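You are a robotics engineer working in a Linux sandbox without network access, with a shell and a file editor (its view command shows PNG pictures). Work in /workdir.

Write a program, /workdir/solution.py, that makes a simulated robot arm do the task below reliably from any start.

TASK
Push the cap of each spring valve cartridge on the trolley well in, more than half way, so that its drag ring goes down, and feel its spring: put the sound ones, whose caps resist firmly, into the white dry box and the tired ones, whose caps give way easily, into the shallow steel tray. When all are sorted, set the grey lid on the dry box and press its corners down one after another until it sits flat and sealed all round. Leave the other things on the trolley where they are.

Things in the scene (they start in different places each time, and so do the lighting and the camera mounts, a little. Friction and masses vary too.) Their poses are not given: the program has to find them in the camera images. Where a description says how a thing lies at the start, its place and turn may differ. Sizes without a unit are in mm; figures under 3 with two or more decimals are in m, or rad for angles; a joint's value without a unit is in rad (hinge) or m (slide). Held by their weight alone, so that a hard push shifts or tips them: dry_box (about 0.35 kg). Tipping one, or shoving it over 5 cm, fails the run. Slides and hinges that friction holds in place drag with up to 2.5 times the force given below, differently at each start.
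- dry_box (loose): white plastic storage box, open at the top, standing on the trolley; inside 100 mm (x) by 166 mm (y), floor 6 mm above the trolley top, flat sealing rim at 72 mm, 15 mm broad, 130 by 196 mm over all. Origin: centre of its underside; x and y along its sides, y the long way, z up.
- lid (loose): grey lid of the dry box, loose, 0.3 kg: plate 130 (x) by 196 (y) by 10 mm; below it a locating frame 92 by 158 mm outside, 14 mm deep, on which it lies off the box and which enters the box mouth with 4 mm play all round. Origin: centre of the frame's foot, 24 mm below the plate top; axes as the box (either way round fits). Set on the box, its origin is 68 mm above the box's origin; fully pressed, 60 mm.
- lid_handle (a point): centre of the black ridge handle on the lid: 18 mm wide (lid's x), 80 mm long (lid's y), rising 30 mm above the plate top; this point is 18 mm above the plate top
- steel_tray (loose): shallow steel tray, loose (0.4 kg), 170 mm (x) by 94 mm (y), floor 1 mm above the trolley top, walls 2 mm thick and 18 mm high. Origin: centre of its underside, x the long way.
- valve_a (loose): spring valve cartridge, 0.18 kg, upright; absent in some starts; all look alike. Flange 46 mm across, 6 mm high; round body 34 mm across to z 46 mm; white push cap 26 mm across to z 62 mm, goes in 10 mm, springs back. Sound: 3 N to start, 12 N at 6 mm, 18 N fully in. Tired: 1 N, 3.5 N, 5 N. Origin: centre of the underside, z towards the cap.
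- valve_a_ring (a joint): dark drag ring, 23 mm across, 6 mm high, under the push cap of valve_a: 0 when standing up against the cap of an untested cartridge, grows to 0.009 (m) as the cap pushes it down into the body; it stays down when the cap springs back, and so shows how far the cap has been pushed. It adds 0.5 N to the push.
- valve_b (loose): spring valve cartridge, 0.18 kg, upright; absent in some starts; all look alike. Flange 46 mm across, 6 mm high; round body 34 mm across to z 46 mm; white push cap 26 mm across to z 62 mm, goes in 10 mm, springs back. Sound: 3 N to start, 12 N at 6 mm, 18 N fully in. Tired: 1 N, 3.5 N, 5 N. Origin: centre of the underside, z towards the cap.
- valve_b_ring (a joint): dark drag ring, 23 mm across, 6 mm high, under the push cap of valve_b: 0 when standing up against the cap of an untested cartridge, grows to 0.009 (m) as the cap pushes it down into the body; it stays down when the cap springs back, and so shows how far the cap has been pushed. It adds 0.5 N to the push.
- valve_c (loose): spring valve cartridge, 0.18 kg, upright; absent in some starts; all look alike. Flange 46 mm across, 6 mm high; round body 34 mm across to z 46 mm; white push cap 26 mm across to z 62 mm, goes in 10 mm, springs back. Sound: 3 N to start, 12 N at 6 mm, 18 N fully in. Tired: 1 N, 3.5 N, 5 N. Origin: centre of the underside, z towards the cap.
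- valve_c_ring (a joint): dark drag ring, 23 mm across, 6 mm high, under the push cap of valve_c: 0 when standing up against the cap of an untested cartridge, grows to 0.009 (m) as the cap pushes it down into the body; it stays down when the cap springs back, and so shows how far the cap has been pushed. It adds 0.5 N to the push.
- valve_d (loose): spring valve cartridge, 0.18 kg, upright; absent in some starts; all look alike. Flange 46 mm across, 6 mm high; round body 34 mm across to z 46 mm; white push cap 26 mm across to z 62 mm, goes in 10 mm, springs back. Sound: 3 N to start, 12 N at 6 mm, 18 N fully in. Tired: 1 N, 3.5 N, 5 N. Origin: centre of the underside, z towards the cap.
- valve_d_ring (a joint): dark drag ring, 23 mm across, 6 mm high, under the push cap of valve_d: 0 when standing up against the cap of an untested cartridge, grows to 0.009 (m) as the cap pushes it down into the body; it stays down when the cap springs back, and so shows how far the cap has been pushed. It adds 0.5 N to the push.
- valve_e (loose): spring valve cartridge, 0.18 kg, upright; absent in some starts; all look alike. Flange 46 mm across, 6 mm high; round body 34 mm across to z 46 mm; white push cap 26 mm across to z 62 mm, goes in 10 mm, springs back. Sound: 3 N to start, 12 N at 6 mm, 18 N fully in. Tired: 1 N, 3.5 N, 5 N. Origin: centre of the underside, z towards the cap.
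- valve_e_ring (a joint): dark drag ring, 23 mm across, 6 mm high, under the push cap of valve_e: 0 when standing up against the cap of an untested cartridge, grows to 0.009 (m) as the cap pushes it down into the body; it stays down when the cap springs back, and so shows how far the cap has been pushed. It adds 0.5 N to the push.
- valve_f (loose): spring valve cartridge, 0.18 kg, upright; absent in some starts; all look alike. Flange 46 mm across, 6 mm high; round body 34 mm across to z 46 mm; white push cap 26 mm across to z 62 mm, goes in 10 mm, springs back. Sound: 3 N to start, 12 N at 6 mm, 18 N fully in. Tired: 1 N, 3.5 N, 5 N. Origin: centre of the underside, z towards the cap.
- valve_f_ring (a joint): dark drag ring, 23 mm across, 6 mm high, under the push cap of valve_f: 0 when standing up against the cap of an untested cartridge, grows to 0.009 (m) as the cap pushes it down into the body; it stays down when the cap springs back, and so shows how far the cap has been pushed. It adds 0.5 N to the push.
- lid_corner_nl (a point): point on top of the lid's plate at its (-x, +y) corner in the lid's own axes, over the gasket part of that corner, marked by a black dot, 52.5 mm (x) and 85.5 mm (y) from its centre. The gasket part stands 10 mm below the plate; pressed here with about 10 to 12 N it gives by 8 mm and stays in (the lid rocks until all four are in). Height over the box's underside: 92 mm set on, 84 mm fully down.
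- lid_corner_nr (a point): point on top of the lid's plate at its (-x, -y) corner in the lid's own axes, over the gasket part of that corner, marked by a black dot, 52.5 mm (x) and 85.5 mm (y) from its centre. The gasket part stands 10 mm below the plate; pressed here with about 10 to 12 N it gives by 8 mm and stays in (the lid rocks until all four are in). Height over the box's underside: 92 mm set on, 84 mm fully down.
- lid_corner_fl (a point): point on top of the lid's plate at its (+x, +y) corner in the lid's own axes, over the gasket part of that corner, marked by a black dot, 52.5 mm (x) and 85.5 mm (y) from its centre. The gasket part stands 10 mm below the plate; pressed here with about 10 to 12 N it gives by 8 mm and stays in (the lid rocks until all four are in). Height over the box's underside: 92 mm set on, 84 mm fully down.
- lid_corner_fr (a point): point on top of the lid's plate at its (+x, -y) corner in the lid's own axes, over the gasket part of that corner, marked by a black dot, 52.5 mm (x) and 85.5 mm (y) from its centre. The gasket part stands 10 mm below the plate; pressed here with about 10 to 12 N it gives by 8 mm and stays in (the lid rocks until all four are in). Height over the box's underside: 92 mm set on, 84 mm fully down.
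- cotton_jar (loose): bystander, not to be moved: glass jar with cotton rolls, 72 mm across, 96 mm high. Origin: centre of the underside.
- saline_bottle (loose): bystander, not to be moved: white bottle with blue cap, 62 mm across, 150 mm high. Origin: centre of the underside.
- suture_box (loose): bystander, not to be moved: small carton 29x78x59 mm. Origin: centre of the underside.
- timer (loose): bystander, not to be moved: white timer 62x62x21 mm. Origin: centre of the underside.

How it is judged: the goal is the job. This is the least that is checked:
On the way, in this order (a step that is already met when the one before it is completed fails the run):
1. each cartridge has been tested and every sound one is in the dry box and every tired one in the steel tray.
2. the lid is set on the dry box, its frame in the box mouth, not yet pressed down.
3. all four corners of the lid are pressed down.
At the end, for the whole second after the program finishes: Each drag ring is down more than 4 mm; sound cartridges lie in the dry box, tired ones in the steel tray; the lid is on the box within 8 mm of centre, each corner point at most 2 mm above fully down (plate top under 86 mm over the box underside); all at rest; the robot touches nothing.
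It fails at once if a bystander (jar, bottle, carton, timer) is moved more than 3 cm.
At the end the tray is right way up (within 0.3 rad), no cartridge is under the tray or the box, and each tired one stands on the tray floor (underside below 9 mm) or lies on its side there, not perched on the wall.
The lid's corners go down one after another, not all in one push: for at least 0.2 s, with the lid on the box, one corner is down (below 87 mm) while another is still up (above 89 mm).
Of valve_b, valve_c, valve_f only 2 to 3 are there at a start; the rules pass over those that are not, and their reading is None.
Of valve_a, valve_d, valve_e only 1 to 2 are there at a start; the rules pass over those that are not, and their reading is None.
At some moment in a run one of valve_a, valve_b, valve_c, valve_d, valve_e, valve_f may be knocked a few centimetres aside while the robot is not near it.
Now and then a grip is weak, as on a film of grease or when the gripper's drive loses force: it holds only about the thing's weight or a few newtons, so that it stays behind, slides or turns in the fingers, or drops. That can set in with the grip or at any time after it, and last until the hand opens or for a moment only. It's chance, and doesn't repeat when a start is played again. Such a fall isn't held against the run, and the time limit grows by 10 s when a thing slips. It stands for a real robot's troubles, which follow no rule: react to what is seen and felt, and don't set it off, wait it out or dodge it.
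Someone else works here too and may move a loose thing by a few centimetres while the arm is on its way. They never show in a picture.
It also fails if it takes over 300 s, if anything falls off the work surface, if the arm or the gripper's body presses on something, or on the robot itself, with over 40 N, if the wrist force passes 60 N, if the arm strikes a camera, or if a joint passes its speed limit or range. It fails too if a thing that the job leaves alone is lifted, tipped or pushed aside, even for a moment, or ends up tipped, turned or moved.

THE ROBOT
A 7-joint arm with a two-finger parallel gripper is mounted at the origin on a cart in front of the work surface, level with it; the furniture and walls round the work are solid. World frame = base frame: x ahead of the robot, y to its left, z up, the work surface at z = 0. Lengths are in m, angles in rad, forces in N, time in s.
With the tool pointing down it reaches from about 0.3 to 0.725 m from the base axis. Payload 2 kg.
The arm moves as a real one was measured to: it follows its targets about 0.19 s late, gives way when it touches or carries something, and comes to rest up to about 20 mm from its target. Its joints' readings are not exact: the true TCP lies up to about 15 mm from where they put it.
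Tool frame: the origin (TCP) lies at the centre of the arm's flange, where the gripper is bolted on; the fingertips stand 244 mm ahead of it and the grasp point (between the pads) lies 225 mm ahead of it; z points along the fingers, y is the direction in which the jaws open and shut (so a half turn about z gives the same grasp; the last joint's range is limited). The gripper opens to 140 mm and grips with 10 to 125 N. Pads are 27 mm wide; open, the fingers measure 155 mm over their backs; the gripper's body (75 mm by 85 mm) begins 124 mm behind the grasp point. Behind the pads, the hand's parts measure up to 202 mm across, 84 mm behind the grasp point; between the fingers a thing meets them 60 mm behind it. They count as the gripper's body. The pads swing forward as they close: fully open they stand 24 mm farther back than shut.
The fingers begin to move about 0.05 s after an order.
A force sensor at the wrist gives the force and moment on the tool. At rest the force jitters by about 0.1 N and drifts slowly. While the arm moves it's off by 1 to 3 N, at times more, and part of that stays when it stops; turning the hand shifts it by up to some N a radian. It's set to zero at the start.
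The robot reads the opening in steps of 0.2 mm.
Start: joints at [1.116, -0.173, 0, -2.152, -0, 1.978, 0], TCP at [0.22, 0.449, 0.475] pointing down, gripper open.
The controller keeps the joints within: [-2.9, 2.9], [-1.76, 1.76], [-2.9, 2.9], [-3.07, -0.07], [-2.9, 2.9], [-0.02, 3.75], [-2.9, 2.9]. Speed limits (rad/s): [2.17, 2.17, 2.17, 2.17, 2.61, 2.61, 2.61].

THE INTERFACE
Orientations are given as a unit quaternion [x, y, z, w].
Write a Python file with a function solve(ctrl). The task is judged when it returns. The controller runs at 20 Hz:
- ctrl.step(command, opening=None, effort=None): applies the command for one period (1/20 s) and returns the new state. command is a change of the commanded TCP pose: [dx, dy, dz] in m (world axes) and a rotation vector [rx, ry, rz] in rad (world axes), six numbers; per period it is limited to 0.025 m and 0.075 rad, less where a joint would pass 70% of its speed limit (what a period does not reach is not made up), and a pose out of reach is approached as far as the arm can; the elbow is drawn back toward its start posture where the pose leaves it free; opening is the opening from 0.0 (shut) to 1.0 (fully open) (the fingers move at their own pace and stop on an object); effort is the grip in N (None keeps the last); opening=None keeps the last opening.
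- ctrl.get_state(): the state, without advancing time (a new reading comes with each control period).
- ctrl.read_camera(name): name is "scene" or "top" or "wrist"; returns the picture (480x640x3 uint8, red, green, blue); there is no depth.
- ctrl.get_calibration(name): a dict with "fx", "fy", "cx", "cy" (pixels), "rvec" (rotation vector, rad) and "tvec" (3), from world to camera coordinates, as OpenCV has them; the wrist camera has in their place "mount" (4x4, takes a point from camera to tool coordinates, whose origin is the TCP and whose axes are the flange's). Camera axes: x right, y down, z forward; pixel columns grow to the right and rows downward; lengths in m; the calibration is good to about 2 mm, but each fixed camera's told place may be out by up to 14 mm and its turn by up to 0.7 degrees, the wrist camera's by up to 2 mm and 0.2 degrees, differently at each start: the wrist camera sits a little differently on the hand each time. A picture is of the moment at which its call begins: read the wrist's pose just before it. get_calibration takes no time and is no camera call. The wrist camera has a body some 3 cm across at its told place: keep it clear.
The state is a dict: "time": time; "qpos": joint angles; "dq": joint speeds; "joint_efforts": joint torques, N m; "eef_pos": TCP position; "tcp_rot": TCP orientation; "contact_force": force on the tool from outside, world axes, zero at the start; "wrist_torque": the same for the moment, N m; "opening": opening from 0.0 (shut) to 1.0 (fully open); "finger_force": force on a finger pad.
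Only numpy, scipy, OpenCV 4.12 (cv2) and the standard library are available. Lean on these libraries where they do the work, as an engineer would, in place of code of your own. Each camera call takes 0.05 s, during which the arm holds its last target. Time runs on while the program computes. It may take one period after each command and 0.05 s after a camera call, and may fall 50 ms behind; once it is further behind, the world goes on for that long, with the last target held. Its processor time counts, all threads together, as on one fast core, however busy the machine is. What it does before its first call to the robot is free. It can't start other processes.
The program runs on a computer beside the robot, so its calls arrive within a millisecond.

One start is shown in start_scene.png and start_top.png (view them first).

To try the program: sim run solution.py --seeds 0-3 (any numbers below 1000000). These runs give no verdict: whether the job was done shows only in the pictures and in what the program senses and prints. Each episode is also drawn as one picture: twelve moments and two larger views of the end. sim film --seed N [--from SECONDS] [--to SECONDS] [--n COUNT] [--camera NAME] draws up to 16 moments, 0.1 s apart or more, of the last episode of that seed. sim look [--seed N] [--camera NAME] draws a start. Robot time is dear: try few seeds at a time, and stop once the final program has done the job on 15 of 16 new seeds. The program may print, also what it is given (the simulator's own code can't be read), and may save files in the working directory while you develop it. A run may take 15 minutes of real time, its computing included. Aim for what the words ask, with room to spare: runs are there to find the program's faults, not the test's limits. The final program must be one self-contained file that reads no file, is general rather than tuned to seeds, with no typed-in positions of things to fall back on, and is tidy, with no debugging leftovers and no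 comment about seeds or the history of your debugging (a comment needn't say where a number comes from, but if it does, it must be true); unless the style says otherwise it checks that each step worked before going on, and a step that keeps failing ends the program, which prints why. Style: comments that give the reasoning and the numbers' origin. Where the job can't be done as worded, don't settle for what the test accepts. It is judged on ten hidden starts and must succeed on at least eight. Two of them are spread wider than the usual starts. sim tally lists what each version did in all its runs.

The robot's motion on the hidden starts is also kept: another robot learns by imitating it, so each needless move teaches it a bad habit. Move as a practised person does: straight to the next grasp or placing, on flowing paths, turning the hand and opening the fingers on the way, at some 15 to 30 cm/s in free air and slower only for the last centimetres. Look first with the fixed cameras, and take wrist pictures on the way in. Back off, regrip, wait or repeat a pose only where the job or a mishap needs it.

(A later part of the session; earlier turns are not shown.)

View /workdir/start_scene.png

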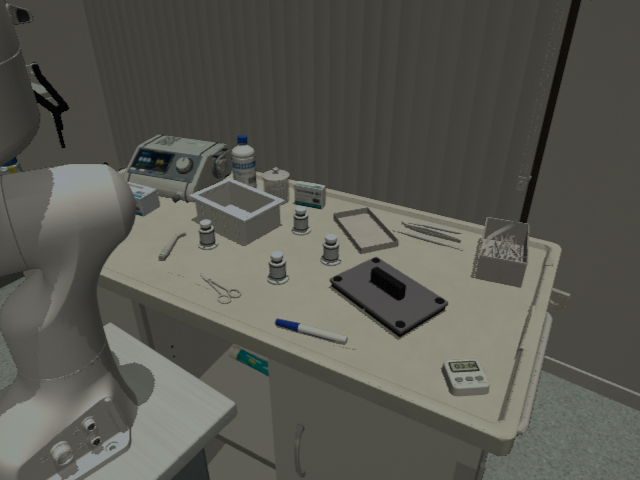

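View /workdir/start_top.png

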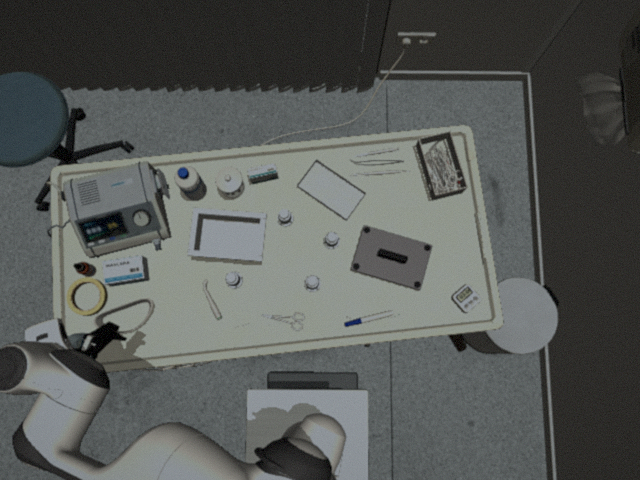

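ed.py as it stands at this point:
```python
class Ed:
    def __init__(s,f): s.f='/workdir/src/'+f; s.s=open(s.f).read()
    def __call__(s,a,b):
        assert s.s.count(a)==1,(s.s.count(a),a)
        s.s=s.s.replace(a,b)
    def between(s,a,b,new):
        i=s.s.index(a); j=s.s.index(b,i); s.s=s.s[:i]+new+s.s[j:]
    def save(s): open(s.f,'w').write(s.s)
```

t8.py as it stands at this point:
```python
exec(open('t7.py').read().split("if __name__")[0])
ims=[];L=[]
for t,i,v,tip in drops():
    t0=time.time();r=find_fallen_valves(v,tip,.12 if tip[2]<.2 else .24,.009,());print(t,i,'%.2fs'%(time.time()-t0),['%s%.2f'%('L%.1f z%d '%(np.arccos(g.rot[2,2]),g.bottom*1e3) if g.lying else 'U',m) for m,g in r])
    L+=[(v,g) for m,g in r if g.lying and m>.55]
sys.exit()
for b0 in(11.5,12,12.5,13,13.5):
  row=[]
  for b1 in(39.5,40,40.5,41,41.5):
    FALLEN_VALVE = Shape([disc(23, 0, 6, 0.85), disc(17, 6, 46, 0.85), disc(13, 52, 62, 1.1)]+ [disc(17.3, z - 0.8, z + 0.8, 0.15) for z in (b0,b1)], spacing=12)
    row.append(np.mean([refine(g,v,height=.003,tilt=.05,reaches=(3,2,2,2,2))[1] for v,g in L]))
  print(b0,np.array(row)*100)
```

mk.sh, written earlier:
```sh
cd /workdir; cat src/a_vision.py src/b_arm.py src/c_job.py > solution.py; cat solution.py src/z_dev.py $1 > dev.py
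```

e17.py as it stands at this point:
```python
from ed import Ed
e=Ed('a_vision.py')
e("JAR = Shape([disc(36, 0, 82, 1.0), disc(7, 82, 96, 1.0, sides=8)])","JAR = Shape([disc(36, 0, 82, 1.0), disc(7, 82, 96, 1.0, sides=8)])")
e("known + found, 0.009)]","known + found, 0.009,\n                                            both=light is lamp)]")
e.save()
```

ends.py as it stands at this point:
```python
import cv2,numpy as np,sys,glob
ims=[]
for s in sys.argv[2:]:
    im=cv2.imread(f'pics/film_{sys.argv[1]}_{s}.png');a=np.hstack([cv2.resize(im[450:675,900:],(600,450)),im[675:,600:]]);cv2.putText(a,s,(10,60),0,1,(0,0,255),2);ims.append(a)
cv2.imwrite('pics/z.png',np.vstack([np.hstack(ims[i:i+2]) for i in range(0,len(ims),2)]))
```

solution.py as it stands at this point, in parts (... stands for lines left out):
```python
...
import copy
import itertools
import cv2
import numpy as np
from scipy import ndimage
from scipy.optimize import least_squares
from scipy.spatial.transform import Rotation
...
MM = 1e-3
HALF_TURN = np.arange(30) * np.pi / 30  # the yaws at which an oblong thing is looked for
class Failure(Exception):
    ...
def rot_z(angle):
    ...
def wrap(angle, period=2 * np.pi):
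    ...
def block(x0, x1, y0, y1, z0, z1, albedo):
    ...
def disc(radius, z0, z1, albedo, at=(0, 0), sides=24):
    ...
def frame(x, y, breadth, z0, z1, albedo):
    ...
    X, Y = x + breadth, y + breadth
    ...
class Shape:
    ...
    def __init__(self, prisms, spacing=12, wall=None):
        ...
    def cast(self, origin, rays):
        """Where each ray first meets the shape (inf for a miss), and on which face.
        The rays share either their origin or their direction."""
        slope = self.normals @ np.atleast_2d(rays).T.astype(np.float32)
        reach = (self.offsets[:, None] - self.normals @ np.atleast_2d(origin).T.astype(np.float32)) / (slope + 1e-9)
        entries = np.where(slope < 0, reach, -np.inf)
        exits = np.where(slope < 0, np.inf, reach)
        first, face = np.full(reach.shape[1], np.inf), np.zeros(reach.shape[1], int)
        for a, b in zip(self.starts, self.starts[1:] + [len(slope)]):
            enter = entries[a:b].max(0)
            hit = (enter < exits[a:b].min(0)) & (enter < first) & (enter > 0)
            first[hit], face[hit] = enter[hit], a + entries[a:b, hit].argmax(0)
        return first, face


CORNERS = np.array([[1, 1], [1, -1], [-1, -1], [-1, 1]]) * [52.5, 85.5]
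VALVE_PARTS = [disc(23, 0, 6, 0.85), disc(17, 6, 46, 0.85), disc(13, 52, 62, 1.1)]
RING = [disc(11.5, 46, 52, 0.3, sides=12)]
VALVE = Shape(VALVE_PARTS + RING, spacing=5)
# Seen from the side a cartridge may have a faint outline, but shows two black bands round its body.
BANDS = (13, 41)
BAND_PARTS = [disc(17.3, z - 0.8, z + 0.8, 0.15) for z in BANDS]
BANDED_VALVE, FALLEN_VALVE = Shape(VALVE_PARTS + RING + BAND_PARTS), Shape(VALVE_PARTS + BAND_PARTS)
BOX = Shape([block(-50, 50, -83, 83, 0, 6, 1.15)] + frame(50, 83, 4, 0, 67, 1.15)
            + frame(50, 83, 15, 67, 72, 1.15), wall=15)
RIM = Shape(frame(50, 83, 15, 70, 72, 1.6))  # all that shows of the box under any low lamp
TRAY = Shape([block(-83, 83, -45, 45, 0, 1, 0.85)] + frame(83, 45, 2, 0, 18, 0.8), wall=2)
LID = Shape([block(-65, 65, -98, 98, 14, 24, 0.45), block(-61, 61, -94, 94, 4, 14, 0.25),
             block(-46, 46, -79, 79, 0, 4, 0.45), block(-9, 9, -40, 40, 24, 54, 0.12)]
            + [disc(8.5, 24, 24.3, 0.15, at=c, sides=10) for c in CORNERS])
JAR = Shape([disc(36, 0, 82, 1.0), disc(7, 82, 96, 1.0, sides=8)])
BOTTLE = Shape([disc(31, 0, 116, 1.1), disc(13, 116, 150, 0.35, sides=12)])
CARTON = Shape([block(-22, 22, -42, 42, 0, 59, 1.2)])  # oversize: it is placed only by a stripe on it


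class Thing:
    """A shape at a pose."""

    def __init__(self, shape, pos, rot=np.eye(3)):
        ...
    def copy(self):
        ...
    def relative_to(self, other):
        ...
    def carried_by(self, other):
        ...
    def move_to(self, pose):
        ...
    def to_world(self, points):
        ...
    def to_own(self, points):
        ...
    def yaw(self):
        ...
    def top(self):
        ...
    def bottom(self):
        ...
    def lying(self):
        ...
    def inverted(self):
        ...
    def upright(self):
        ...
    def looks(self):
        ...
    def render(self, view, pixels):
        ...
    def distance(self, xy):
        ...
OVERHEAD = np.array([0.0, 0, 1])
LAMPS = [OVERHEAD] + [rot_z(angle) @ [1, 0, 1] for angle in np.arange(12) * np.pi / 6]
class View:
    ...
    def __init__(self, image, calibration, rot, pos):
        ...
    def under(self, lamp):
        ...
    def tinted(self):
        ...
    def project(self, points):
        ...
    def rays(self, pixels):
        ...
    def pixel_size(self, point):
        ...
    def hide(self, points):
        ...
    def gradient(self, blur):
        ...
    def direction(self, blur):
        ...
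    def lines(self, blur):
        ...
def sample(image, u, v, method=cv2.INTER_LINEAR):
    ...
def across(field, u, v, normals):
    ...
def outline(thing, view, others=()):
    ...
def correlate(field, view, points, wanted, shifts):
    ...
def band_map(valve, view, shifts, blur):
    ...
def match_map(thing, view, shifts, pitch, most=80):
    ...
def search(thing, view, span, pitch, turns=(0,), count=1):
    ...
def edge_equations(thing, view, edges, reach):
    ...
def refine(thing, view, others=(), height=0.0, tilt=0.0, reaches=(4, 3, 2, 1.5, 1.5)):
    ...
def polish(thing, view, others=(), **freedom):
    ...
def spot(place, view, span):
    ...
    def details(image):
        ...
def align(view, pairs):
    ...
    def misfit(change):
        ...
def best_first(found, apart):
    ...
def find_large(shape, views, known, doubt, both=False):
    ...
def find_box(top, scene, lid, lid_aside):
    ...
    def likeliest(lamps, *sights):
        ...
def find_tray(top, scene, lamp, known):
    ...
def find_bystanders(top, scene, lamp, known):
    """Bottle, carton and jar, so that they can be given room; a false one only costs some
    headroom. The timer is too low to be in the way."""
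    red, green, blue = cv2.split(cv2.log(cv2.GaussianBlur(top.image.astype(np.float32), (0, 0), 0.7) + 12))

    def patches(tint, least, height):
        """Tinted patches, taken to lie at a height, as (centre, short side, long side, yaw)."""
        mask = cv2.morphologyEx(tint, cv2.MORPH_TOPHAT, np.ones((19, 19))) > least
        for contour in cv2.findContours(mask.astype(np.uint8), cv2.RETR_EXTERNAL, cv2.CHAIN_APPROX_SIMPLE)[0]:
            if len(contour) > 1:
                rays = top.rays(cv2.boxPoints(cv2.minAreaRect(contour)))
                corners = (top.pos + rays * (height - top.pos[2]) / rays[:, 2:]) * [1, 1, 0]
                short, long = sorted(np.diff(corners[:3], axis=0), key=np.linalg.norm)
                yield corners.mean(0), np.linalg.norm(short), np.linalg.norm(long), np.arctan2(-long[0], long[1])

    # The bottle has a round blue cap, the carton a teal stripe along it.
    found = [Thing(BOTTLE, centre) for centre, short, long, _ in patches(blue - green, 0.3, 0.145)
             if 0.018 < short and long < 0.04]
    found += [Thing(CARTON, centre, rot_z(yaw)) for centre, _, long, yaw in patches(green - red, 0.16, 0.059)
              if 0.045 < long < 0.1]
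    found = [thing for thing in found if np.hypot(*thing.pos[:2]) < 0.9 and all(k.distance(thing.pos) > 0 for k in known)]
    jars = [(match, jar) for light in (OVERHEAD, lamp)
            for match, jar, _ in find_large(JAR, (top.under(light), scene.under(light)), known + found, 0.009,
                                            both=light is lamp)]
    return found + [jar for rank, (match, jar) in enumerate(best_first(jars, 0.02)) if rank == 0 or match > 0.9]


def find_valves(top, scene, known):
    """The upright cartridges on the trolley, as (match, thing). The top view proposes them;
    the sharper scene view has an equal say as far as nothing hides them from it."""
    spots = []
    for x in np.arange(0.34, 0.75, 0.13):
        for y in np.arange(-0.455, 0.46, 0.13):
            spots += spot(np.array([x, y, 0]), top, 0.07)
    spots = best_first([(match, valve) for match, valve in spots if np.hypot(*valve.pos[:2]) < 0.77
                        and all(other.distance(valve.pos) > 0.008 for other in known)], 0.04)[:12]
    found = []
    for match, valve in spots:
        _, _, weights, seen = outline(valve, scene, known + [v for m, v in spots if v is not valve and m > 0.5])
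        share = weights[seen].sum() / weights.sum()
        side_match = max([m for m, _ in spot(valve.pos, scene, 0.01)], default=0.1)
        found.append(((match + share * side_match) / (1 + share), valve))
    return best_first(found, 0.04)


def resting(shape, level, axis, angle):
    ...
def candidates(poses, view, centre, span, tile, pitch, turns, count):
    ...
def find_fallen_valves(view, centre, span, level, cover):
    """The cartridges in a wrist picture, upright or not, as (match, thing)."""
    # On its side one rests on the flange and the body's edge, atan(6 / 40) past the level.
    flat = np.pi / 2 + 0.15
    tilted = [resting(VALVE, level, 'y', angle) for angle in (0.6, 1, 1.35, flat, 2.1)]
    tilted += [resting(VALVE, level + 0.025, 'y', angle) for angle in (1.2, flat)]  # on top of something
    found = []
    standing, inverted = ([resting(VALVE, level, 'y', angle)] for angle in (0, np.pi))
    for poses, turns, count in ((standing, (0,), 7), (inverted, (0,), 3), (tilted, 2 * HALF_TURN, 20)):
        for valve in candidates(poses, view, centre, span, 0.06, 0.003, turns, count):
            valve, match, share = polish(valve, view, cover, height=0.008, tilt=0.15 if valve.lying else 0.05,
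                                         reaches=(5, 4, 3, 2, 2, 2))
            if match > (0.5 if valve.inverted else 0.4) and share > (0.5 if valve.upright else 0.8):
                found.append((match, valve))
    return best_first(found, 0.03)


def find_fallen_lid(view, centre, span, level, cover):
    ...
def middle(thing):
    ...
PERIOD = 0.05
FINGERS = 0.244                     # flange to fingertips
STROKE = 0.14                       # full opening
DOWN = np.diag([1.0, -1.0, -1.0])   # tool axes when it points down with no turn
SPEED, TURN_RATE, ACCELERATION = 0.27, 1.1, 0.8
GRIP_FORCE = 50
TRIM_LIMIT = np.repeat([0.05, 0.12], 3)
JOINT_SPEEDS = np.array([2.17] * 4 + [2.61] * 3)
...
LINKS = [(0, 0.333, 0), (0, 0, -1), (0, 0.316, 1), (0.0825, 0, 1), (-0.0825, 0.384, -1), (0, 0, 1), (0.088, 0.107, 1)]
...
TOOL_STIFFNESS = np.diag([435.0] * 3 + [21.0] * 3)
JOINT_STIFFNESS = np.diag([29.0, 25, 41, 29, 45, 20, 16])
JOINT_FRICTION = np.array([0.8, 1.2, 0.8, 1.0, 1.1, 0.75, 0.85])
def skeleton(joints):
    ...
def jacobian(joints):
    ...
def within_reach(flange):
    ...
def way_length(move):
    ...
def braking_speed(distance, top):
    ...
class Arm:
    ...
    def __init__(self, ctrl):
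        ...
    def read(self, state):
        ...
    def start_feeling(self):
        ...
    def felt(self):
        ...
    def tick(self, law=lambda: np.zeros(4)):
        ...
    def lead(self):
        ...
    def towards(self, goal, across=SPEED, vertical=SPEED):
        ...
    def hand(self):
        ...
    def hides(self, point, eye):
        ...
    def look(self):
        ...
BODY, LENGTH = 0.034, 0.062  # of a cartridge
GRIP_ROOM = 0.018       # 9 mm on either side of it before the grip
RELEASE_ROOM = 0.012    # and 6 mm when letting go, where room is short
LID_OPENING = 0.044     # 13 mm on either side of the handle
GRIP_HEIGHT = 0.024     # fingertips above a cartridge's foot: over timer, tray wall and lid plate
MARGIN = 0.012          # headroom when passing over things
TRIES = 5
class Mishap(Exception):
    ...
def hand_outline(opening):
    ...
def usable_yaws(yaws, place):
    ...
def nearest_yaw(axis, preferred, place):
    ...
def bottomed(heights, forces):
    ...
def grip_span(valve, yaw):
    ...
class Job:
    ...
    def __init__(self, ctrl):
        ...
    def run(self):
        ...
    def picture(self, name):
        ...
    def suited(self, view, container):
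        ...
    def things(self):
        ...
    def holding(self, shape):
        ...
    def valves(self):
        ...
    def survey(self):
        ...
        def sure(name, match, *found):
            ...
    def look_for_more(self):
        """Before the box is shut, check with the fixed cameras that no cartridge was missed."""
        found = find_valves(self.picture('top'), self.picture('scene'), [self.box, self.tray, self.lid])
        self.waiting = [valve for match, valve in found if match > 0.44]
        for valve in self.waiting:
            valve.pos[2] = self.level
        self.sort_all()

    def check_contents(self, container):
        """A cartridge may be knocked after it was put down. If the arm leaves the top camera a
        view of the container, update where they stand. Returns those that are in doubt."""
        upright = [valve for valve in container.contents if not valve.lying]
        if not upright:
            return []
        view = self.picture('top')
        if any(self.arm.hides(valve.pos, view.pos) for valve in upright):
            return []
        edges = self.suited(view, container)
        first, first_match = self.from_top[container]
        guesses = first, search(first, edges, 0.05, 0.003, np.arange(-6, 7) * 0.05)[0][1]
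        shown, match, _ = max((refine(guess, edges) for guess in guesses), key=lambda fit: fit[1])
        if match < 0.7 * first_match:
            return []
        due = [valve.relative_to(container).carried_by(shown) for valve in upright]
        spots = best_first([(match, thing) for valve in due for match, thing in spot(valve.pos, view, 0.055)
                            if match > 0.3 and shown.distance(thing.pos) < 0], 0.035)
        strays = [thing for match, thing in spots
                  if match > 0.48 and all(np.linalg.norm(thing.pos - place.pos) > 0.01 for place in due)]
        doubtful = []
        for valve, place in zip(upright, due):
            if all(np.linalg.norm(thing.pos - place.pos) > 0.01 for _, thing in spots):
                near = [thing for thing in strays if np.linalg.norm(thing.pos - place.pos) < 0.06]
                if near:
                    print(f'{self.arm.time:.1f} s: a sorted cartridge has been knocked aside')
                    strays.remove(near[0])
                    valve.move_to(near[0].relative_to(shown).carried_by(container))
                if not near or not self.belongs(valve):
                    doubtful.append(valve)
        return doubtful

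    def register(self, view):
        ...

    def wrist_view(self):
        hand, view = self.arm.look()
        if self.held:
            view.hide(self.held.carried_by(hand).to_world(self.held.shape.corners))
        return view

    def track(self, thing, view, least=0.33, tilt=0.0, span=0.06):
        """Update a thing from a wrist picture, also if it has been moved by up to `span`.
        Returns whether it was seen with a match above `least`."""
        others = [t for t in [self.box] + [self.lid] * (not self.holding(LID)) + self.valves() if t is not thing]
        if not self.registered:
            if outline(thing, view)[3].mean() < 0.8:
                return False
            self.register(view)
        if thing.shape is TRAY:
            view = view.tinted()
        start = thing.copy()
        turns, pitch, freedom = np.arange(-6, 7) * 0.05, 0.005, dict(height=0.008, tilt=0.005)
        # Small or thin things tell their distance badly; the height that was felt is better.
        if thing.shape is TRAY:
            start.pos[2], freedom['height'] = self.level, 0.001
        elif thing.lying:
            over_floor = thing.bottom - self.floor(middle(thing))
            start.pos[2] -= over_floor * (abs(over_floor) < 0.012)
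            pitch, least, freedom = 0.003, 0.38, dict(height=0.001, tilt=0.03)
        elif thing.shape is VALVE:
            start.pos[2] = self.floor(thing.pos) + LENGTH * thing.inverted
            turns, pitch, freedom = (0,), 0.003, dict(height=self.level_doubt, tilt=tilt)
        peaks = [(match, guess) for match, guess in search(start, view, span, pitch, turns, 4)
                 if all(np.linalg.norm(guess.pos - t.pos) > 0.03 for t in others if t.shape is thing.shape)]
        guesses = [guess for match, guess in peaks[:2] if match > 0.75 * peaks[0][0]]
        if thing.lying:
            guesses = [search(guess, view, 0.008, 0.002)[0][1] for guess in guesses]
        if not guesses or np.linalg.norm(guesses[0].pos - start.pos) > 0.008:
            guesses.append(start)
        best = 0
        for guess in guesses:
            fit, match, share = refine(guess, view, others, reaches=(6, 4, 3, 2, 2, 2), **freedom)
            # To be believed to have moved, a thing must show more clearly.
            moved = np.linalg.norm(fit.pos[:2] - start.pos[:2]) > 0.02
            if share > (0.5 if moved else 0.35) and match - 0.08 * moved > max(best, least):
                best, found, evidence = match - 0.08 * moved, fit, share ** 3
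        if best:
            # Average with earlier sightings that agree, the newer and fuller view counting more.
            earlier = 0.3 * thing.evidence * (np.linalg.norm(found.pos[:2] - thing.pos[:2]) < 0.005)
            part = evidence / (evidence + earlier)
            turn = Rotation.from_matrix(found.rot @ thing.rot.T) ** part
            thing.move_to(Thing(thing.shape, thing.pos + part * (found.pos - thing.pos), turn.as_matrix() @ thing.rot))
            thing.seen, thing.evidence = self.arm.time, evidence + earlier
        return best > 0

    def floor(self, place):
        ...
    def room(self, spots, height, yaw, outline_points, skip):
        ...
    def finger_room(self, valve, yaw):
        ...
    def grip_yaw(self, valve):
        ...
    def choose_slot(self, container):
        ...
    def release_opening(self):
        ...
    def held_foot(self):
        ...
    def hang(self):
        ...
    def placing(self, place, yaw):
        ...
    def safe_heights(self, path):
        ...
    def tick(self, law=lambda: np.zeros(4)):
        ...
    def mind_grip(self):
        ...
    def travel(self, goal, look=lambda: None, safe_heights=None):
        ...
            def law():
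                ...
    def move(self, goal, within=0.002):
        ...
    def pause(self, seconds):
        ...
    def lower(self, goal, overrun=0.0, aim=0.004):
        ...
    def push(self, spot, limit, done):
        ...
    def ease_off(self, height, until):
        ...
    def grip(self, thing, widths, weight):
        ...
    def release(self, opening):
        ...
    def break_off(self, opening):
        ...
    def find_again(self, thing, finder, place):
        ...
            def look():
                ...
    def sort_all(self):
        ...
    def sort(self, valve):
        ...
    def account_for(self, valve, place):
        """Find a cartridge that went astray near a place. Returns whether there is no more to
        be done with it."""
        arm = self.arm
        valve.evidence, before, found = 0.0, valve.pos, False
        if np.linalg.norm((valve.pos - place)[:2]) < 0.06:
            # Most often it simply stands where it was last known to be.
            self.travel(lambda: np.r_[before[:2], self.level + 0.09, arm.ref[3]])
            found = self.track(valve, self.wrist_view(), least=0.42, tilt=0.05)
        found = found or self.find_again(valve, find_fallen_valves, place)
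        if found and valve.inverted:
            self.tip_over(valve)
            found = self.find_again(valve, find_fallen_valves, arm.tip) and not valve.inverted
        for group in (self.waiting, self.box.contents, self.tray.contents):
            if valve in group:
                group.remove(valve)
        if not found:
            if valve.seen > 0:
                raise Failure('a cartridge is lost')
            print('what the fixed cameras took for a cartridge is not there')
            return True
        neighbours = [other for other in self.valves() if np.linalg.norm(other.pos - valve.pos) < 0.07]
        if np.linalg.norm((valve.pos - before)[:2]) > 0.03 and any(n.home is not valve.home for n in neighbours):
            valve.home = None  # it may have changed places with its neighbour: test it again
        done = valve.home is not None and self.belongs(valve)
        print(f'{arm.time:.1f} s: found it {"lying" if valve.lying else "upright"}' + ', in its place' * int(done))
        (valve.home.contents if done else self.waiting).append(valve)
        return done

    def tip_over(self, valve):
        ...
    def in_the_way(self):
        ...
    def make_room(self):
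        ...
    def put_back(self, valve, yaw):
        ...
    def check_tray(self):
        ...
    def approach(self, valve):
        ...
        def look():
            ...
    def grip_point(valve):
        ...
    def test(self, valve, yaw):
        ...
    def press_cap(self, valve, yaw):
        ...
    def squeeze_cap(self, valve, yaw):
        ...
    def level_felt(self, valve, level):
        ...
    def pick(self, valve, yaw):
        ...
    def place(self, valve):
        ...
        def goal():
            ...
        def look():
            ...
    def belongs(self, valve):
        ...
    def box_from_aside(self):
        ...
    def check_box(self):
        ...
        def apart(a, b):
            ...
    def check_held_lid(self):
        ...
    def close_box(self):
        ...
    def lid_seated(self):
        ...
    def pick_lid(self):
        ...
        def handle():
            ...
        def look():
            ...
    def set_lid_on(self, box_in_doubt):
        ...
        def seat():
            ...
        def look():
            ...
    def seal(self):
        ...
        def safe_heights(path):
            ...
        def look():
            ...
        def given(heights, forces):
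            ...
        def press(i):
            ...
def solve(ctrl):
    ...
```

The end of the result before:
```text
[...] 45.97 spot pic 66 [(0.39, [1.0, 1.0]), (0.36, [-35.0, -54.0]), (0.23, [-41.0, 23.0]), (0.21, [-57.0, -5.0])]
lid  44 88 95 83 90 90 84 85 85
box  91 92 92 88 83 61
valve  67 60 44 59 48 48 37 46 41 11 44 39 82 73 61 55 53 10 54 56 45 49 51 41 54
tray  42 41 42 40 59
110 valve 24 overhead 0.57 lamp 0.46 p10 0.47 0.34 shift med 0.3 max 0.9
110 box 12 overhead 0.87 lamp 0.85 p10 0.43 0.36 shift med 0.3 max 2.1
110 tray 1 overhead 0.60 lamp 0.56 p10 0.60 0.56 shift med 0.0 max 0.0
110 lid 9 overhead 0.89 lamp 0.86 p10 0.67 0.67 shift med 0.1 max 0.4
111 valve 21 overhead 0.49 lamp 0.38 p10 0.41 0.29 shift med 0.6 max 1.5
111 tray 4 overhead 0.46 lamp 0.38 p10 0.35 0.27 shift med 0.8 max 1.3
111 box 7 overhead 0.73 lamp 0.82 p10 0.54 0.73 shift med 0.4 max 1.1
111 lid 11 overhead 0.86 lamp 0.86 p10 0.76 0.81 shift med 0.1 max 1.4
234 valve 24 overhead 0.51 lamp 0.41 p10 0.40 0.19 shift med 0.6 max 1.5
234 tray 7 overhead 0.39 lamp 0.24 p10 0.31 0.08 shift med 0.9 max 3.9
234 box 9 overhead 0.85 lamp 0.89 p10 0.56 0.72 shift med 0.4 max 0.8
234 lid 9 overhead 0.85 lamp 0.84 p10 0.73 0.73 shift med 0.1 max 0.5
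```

```bash
cd /workdir; export OMP_NUM_THREADS=1 OPENBLAS_NUM_THREADS=1; cat > e18.py <<'E'
from ed import Ed
e=Ed('c_job.py')
e("def track(self, thing, view, least=0.33,","def track(self, thing, view, least=0.3,")
e("least=0.42, tilt=0.05","least=0.38, tilt=0.05")
e("match > 0.48 and all(np.linalg.norm(thing.pos - place.pos) > 0.01 for","match > 0.38 and all(np.linalg.norm(thing.pos - place.pos) > 0.013 for")
e("if all(np.linalg.norm(thing.pos - place.pos) > 0.01 for _, thing in spots)","if all(np.linalg.norm(thing.pos - place.pos) > 0.013 for _, thing in spots)")
e("if match > 0.44]","if match > 0.41]") if "if match > 0.44]" in e.s else 0
e.save()
e=Ed('a_vision.py')
e("if match > (0.5 if valve.inverted else 0.4) and","if match > (0.5 if valve.inverted else 0.38) and")
e("""    found = [thing for thing in found if np.hypot(*thing.pos[:2]) < 0.9 and all(k.distance(thing.pos) > 0 for k in known)]
""","""    found = [thing for thing in found
             if np.hypot(*thing.pos[:2]) < 0.9 and all(other.distance(thing.pos) > 0 for other in known)]
""")
e("""BOTTLE = Shape([disc(31, 0, 116, 1.1), disc(13, 116, 150, 0.35, sides=12)])""","""BOTTLE = Shape([disc(31, 0, 116, 1.1), disc(13, 116, 150, 0.35, sides=12)])""")
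e("RIM = Shape(frame(50, 83, 15, 70, 72, 1.6))  # all that shows of the box under any low lamp","RIM = Shape(frame(50, 83, 15, 70, 72, 1.6))  # the box's rim, bright wherever a low lamp stands")
e("""    the sharper scene view has an equal say""","""    the sharper scene view has an equal say""")
e.save()
E
python3 e18.py; sh mk.sh; awk 'length>120{print FILENAME":"FNR": "length}' solution.py; python3 - <<'E'
import ast,re,builtins
s=open('/workdir/solution.py').read();t=ast.parse(s)
names={n.name for n in ast.walk(t) if isinstance(n,(ast.FunctionDef,ast.ClassDef))}|{n.id for n in ast.walk(t) if isinstance(n,ast.Name)}|{n.attr for n in ast.walk(t) if isinstance(n,ast.Attribute) and isinstance(n.ctx,ast.Store)}
print([n for n in names if len(re.findall(r'\b'+n+r'\b',s))<2 and n not in dir(builtins)])
E
grep -n "0.41\]" solution.py; sed -n '/^def find_large/,/^def resting/p' solution.py; python3 t8.py | head -3; sim run solution.py --seeds 300-305 | tee /tmp/o | grep -v drawn; sed -i "s|f'pics/film_{sys.argv\[1\]}_{s}.png'|max(glob.glob(f'pics/film_*_{s}.png'),key=lambda f:int(f.split('_')[1]))|" ends.py; python3 ends.py x 300 301 302 303 304 305
```

View /workdir/pics/z.png

```text
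[]
932:        self.waiting = [valve for match, valve in found if match > 0.41]
def find_large(shape, views, known, doubt, both=False):
    """Search the whole work area in the first view (or in both) and confirm in the other, which
    may disagree by up to `doubt`. Returns, best first, (joint match, thing in either view)."""
    turns = (0,) if shape.round else HALF_TURN
    results = []
    for order in (1, -1)[:1 + both]:
        view, second = views[::order]
        found = [f for y in (-0.24, 0.24) for f in search(Thing(shape, [0.54, y, 0]), view, 0.24, 0.008, turns, 8)]
        free = [(match, thing) for match, thing in found if np.hypot(*thing.pos[:2]) < 0.8
                and all(other.distance(thing.pos) > 0.7 * shape.half.min() for other in known)]
        for _, thing in best_first(free, 0.02)[:4]:
            fit, match, _ = polish(thing, view, known)
            again, match_again, _ = refine(search(fit, second, doubt, 0.003)[0][1], second)
            results.append((match + match_again, *(fit, again)[::order]))
    return sorted(results, key=lambda r: -r[0])


def find_box(top, scene, lid, lid_aside):
    """The box's deep shadows tell where the lamp is, so the two are found together. Returns the
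    joint match, the box in either view, and the lamp."""
    def likeliest(lamps, *sights):
        return max(lamps, key=lambda lamp: sum(refine(box, view.under(lamp), reaches=(2,))[1] for box, view in sights))

    rims = [f for y in (-0.24, 0.24) for f in search(Thing(RIM, [0.54, y, 0]), top, 0.24, 0.006, HALF_TURN, 4)]
    guesses = [(match, box) for match, _, box in find_large(BOX, (scene, top), [lid_aside], 0.06)[:1]]
    guesses += best_first([(match, rim) for match, rim in rims if lid.distance(rim.pos) > 0.04], 0.02)[:2]
    results = []
    for _, guess in best_first(guesses, 0.01):
        box = Thing(BOX, guess.pos, guess.rot)
        lamp = likeliest(LAMPS[::2], (box, top))
        box, match, _ = polish(box, top.under(lamp))
        aside = Thing(BOX, box.pos + lid_aside.pos - lid.pos, box.rot)
        aside, side_match, _ = refine(search(aside, scene.under(lamp), 0.04, 0.003)[0][1], scene.under(lamp))
        results.append((match + side_match, box, aside))
    match, box, aside = max(results, key=lambda r: r[0])
    lamp = likeliest(LAMPS, (box, top), (aside, scene))
    return match, refine(box, top.under(lamp))[0], refine(aside, scene.under(lamp))[0], lamp


def find_tray(top, scene, lamp, known):
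    """The tray's low walls are found now better with their shadows, now without. Returns the
    joint match, the tray, and the lamp that suits it."""
    views = top.tinted(), scene.tinted()
    found = [(match, tray, light) for light in [OVERHEAD] + [lamp] * bool(lamp[:2].any())
             for match, tray, _ in find_large(TRAY, [view.under(light) for view in views], known, 0.012, both=True)]
    return max(found, key=lambda f: f[0], default=(0,))


def find_bystanders(top, scene, lamp, known):
    """Bottle, carton and jar, so that they can be given room; a false one only costs some
    headroom. The timer is too low to be in the way."""
    red, green, blue = cv2.split(cv2.log(cv2.GaussianBlur(top.image.astype(np.float32), (0, 0), 0.7) + 12))

    def patches(tint, least, height):
        """Tinted patches, taken to lie at a height, as (centre, short side, long side, yaw)."""
        mask = cv2.morphologyEx(tint, cv2.MORPH_TOPHAT, np.ones((19, 19))) > least
        for contour in cv2.findContours(mask.astype(np.uint8), cv2.RETR_EXTERNAL, cv2.CHAIN_APPROX_SIMPLE)[0]:
            if len(contour) > 1:
                rays = top.rays(cv2.boxPoints(cv2.minAreaRect(contour)))
                corners = (top.pos + rays * (height - top.pos[2]) / rays[:, 2:]) * [1, 1, 0]
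                short, long = sorted(np.diff(corners[:3], axis=0), key=np.linalg.norm)
                yield corners.mean(0), np.linalg.norm(short), np.linalg.norm(long), np.arctan2(-long[0], long[1])

    # The bottle has a round blue cap, the carton a teal stripe along it.
    found = [Thing(BOTTLE, centre) for centre, short, long, _ in patches(blue - green, 0.3, 0.145)
             if 0.018 < short and long < 0.04]
    found += [Thing(CARTON, centre, rot_z(yaw)) for centre, _, long, yaw in patches(green - red, 0.16, 0.059)
              if 0.045 < long < 0.1]
    found = [thing for thing in found
             if np.hypot(*thing.pos[:2]) < 0.9 and all(other.distance(thing.pos) > 0 for other in known)]
    jars = [(match, jar) for light in (OVERHEAD, lamp)
            for match, jar, _ in find_large(JAR, (top.under(light), scene.under(light)), known + found, 0.009,
                                            both=light is lamp)]
    return found + [jar for rank, (match, jar) in enumerate(best_first(jars, 0.02)) if rank == 0 or match > 0.9]


def find_valves(top, scene, known):
    """The upright cartridges on the trolley, as (match, thing). The top view proposes them;
    the sharper scene view has an equal say as far as nothing hides them from it."""
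    spots = []
    for x in np.arange(0.34, 0.75, 0.13):
        for y in np.arange(-0.455, 0.46, 0.13):
            spots += spot(np.array([x, y, 0]), top, 0.07)
    spots = best_first([(match, valve) for match, valve in spots if np.hypot(*valve.pos[:2]) < 0.77
                        and all(other.distance(valve.pos) > 0.008 for other in known)], 0.04)[:12]
    found = []
    for match, valve in spots:
        _, _, weights, seen = outline(valve, scene, known + [v for m, v in spots if v is not valve and m > 0.5])
        share = weights[seen].sum() / weights.sum()
        side_match = max([m for m, _ in spot(valve.pos, scene, 0.01)], default=0.1)
        found.append(((match + share * side_match) / (1 + share), valve))
    return best_first(found, 0.04)


def resting(shape, level, axis, angle):
9aa5b 8 1.15s ['U0.62']
9aa5b 9 3.44s ['U0.59', 'U0.53', 'U0.48']
9aa5b 18 1.24s ['U0.66', 'U0.66', 'U0.60']
seed 300: ran (56.02 s, 2.02 s of it while the program computed)
  peaks (forces smoothed over 0.04 s; joint_speed as a share of its limit): {'wrist_N': 29.81, 'joint_speed': 0.59}; upsets: ['valve_b was moved 15 mm at 7.4 s']
  printed:
    5.4 s: 4.3 N half way in: tired
    12.7 s: 3.0 N half way in: tired
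    19.5 s: 11.2 N half way in: sound
    26.6 s: 11.1 N half way in: sound
    33.3 s: 3.5 N half way in: tired
    54.1 s: sealed; the corners stopped within 2.2 mm of one height
seed 301: ran (53.16 s, 2.16 s of it while the program computed)
  peaks (forces smoothed over 0.04 s; joint_speed as a share of its limit): {'wrist_N': 29.57, 'joint_speed': 0.57}; upsets: ['valve_b was moved 23 mm at 7.8 s']
  printed:
    5.4 s: 11.6 N half way in: sound
    13.0 s: 11.3 N half way in: sound
    14.3 s: the grip is weak; gripping harder
    14.6 s: the cartridge now hangs by its cap
    14.7 s: cartridge: it slipped from the fingers
    15.1 s: found it upright
    23.2 s: 11.0 N half way in: sound
    31.0 s: 3.7 N half way in: tired
    51.2 s: sealed; the corners stopped within 1.9 mm of one height
seed 302: ran (55.02 s, 1.92 s of it while the program computed)
  peaks (forces smoothed over 0.04 s; joint_speed as a share of its limit): {'wrist_N': 32.81, 'joint_speed': 0.41}; upsets: ['valve_b was moved 35 mm at 3.6 s']
  printed:
    5.3 s: 11.3 N half way in: sound
    8.0 s: the grip is weak; gripping harder
    8.8 s: cartridge: it may not rest where it should
    9.4 s: found it upright, in its place
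    11.7 s: 2.9 N half way in: tired
    18.7 s: 3.7 N half way in: tired
    25.7 s: 11.7 N half way in: sound
    33.4 s: 11.2 N half way in: sound
    53.1 s: sealed; the corners stopped within 2.5 mm of one height
seed 303: ran (49.87 s, 2.07 s of it while the program computed)
  peaks (forces smoothed over 0.04 s; joint_speed as a share of its limit): {'wrist_N': 30.76, 'joint_speed': 0.47}
  printed:
    5.3 s: 11.9 N half way in: sound
    6.6 s: the grip is weak; gripping harder
    10.0 s: cartridge: it may not rest where it should
    10.6 s: found it upright, in its place
    12.9 s: 3.6 N half way in: tired
    18.9 s: 11.5 N half way in: sound
    26.3 s: 11.5 N half way in: sound
    47.9 s: sealed; the corners stopped within 2.1 mm of one height
seed 304: ran (43.06 s, 2.01 s of it while the program computed)
  peaks (forces smoothed over 0.04 s; joint_speed as a share of its limit): {'wrist_N': 29.27, 'joint_speed': 0.38}
  printed:
    5.8 s: 11.5 N half way in: sound
    12.5 s: 3.7 N half way in: tired
    18.5 s: 11.6 N half way in: sound
    41.1 s: sealed; the corners stopped within 2.7 mm of one height
seed 305: ran (51.82 s, 2.12 s of it while the program computed)
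  peaks (forces smoothed over 0.04 s; joint_speed as a share of its limit): {'wrist_N': 29.38, 'joint_speed': 0.36}; upsets: ['dry_box was moved 32 mm at 3.2 s', 'valve_c knocked at 19.9 s']
  printed:
    6.0 s: 11.8 N half way in: sound
    8.5 s: the place is not as expected; looking again
    14.7 s: 11.2 N half way in: sound
    21.9 s: 3.5 N half way in: tired
    28.7 s: 3.3 N half way in: tired
    49.9 s: sealed; the corners stopped within 2.6 mm of one height
6 run
```

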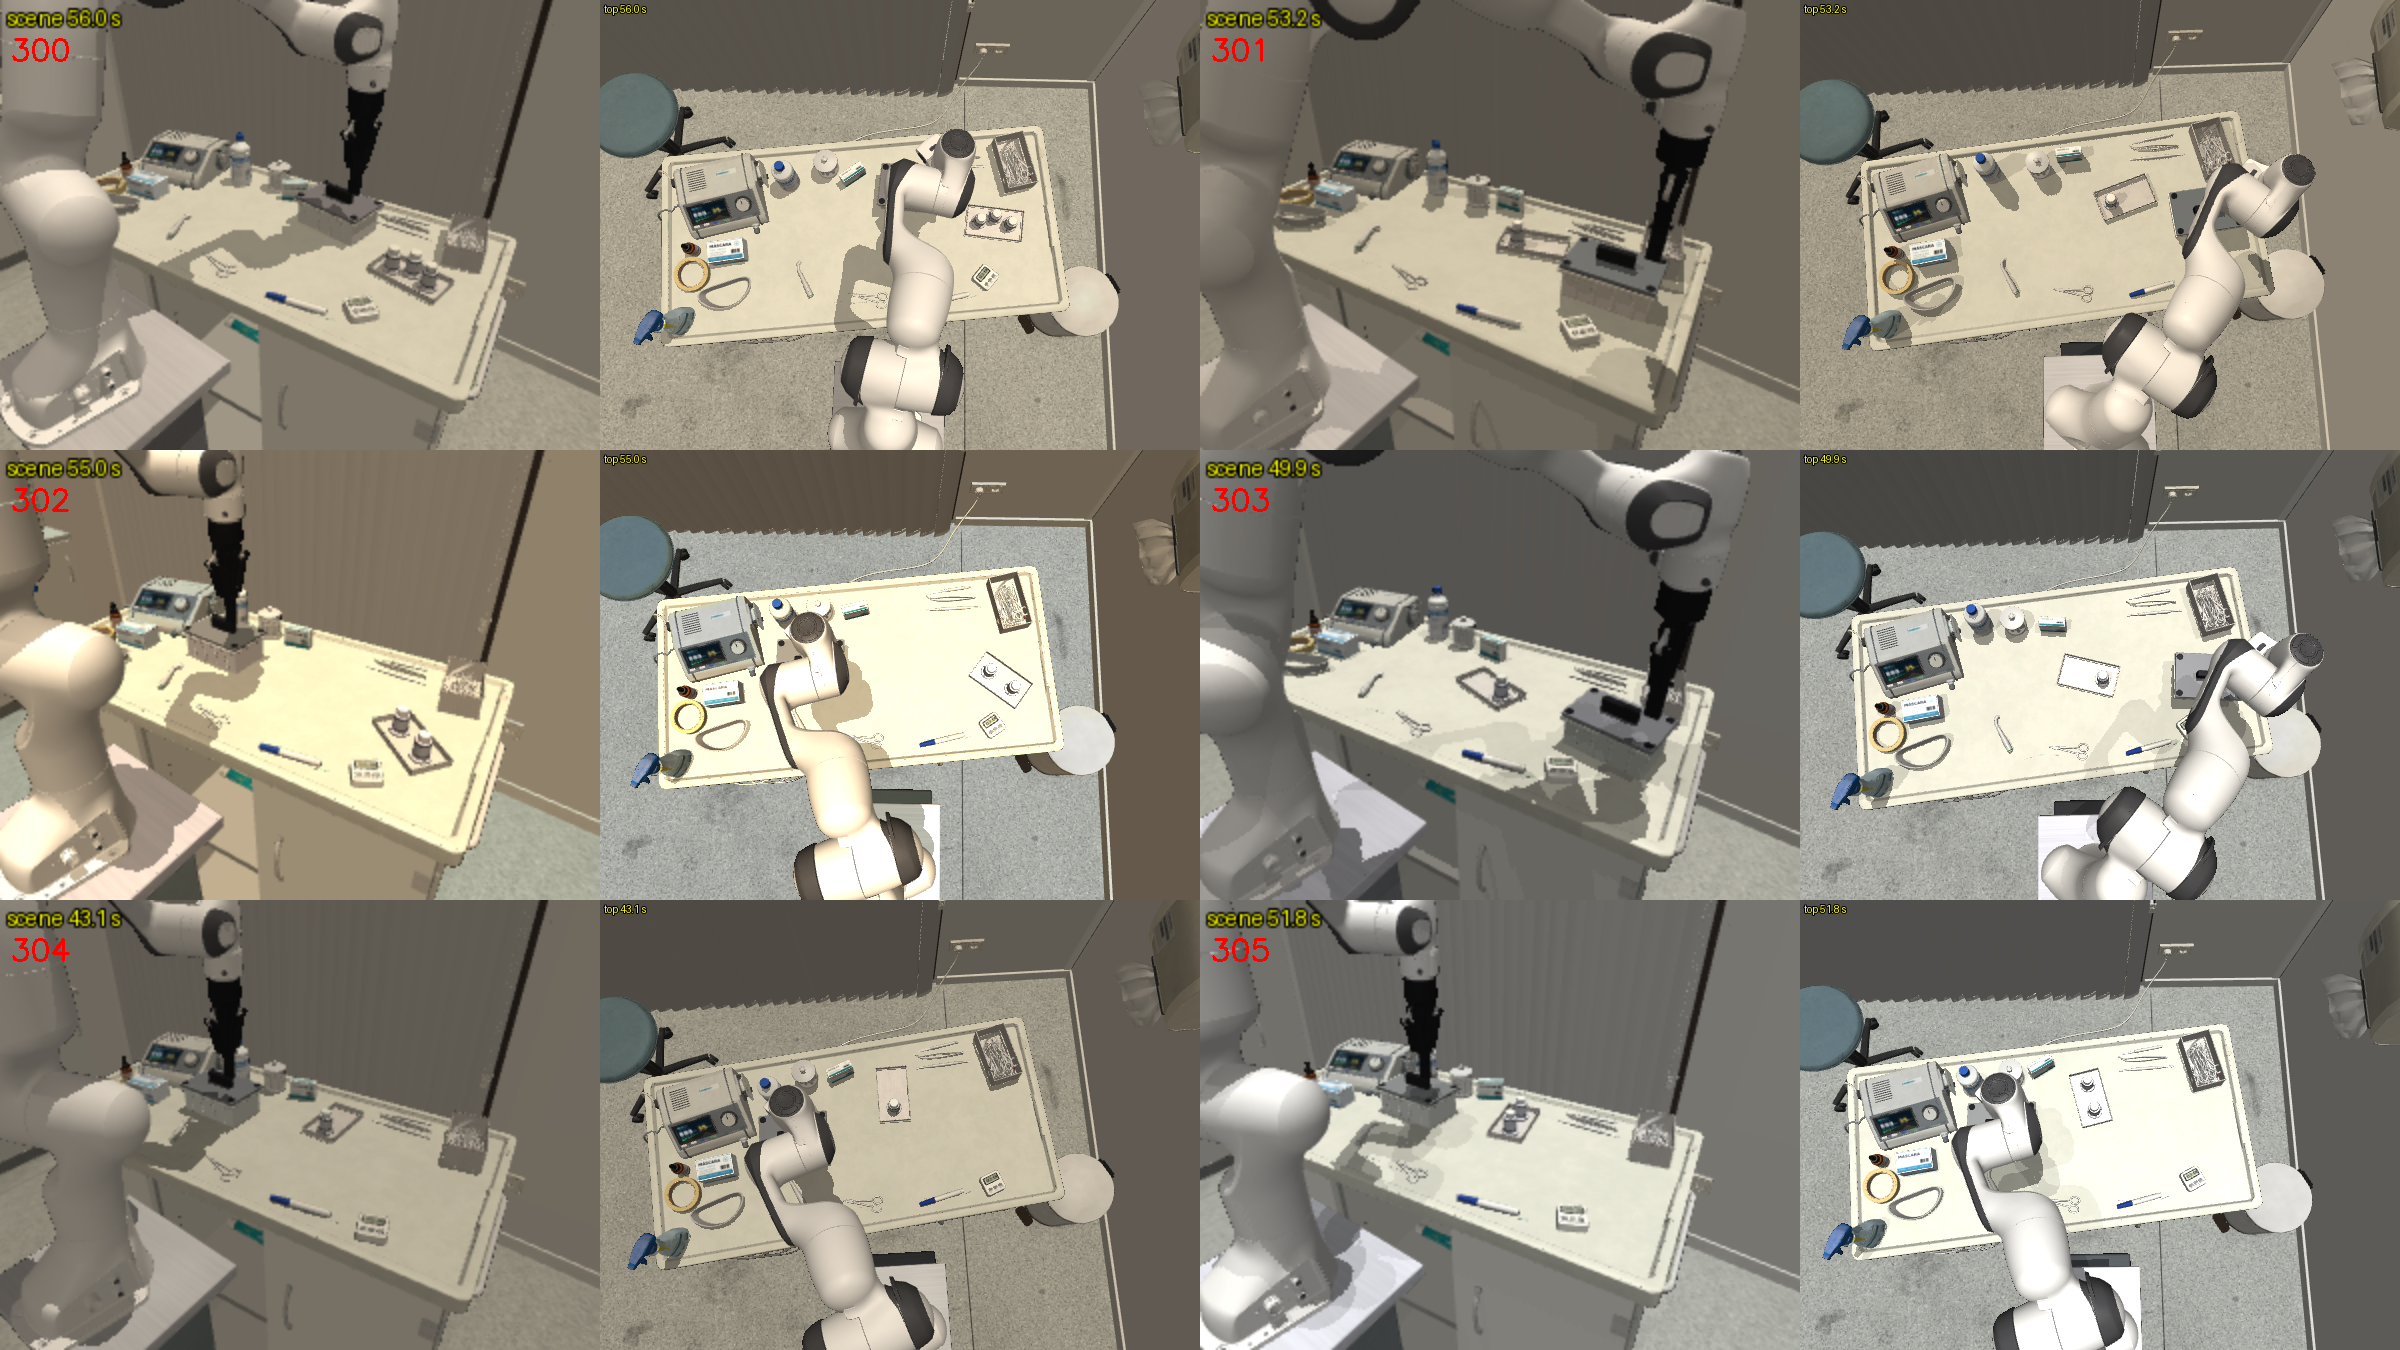

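```bash
cd /workdir; sim run dev.py --seeds 300 | tee /tmp/o | grep -v drawn; T=$(grep -o 'tag .*' /tmp/o | cut -c5-); grep -E ' push' data/n_$T.txt | head -5 | cut -c1-520
```

```text
seed 300: ran (56.09 s, 2.14 s of it while the program computed)
  peaks (forces smoothed over 0.04 s; joint_speed as a share of its limit): {'wrist_N': 29.74, 'joint_speed': 0.59}; upsets: ['valve_b was moved 15 mm at 7.4 s']
  printed:
    5.4 s: 4.3 N half way in: tired
    12.7 s: 3.1 N half way in: tired
    19.5 s: 11.2 N half way in: sound
    26.6 s: 11.2 N half way in: sound
    33.3 s: 3.5 N half way in: tired
    53.9 s: sealed; the corners stopped within 2.2 mm of one height
    tag 086be
1 run
4.80 push [ 425.8  115.    67.  1495.4] 87.9/0.0 86.9/-0.2 86.3/0.3 85.4/0.8 83.8/0.8 81.7/0.8 79.1/0.6 76.0/0.4 72.8/0.1 69.7/0.6 66.7/2.3 64.2/3.8 62.0/4.6 60.2/5.4 58.4/25.5 58.6/14.5 lat [-4.4 -1.3 14.5]
11.95 push [ 548.6 -125.    67.8  317.3] 99.4/0.0 96.1/0.2 94.2/0.5 91.8/0.4 88.5/0.9 84.7/0.9 80.6/0.1 76.5/-0.1 72.5/0.5 68.8/5.1 66.7/8.1 66.1/9.3 65.9/10.4 lat [-2.3 -0.1 10.4]
19.00 push [ 392.3 -180.    75.6 1495.4] 97.4/0.0 94.7/-0.5 93.1/-0.7 91.4/-0.2 89.2/-0.2 86.3/0.0 83.1/0.1 79.6/0.0 76.1/0.0 72.6/-0.6 69.3/-0.6 66.4/5.2 64.9/7.6 64.2/9.3 63.7/9.8 63.2/10.8 62.4/12.3 61.1/13.9 59.6/15.7 58.4/35.8 lat [-6.2  3.1 35.8]
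26.05 push [ 562.5   58.8   70.5 1691.7] 97.3/0.0 95.6/-0.4 94.1/0.0 92.2/-0.0 89.7/0.0 86.7/0.3 83.5/0.6 80.1/-0.1 76.7/-0.1 73.3/-0.1 70.0/-0.3 67.5/5.5 66.5/7.5 66.3/8.7 65.9/8.8 65.4/9.7 64.5/11.0 63.3/12.6 61.9/14.6 60.4/16.5 59.9/21.1 59.8/23.8 lat [-4.4 -0.7 23.8]
32.75 push [ 474.   -18.7   70.8 1495.4] 94.2/0.0 91.8/-0.5 90.8/0.2 89.6/0.5 87.5/0.7 84.7/0.4 81.2/0.6 77.4/-0.2 73.5/-0.3 69.8/0.0 66.5/2.7 64.0/3.4 62.1/4.1 60.3/4.6 59.1/22.4 59.2/16.5 lat [-4.4  1.5 16.5]
```

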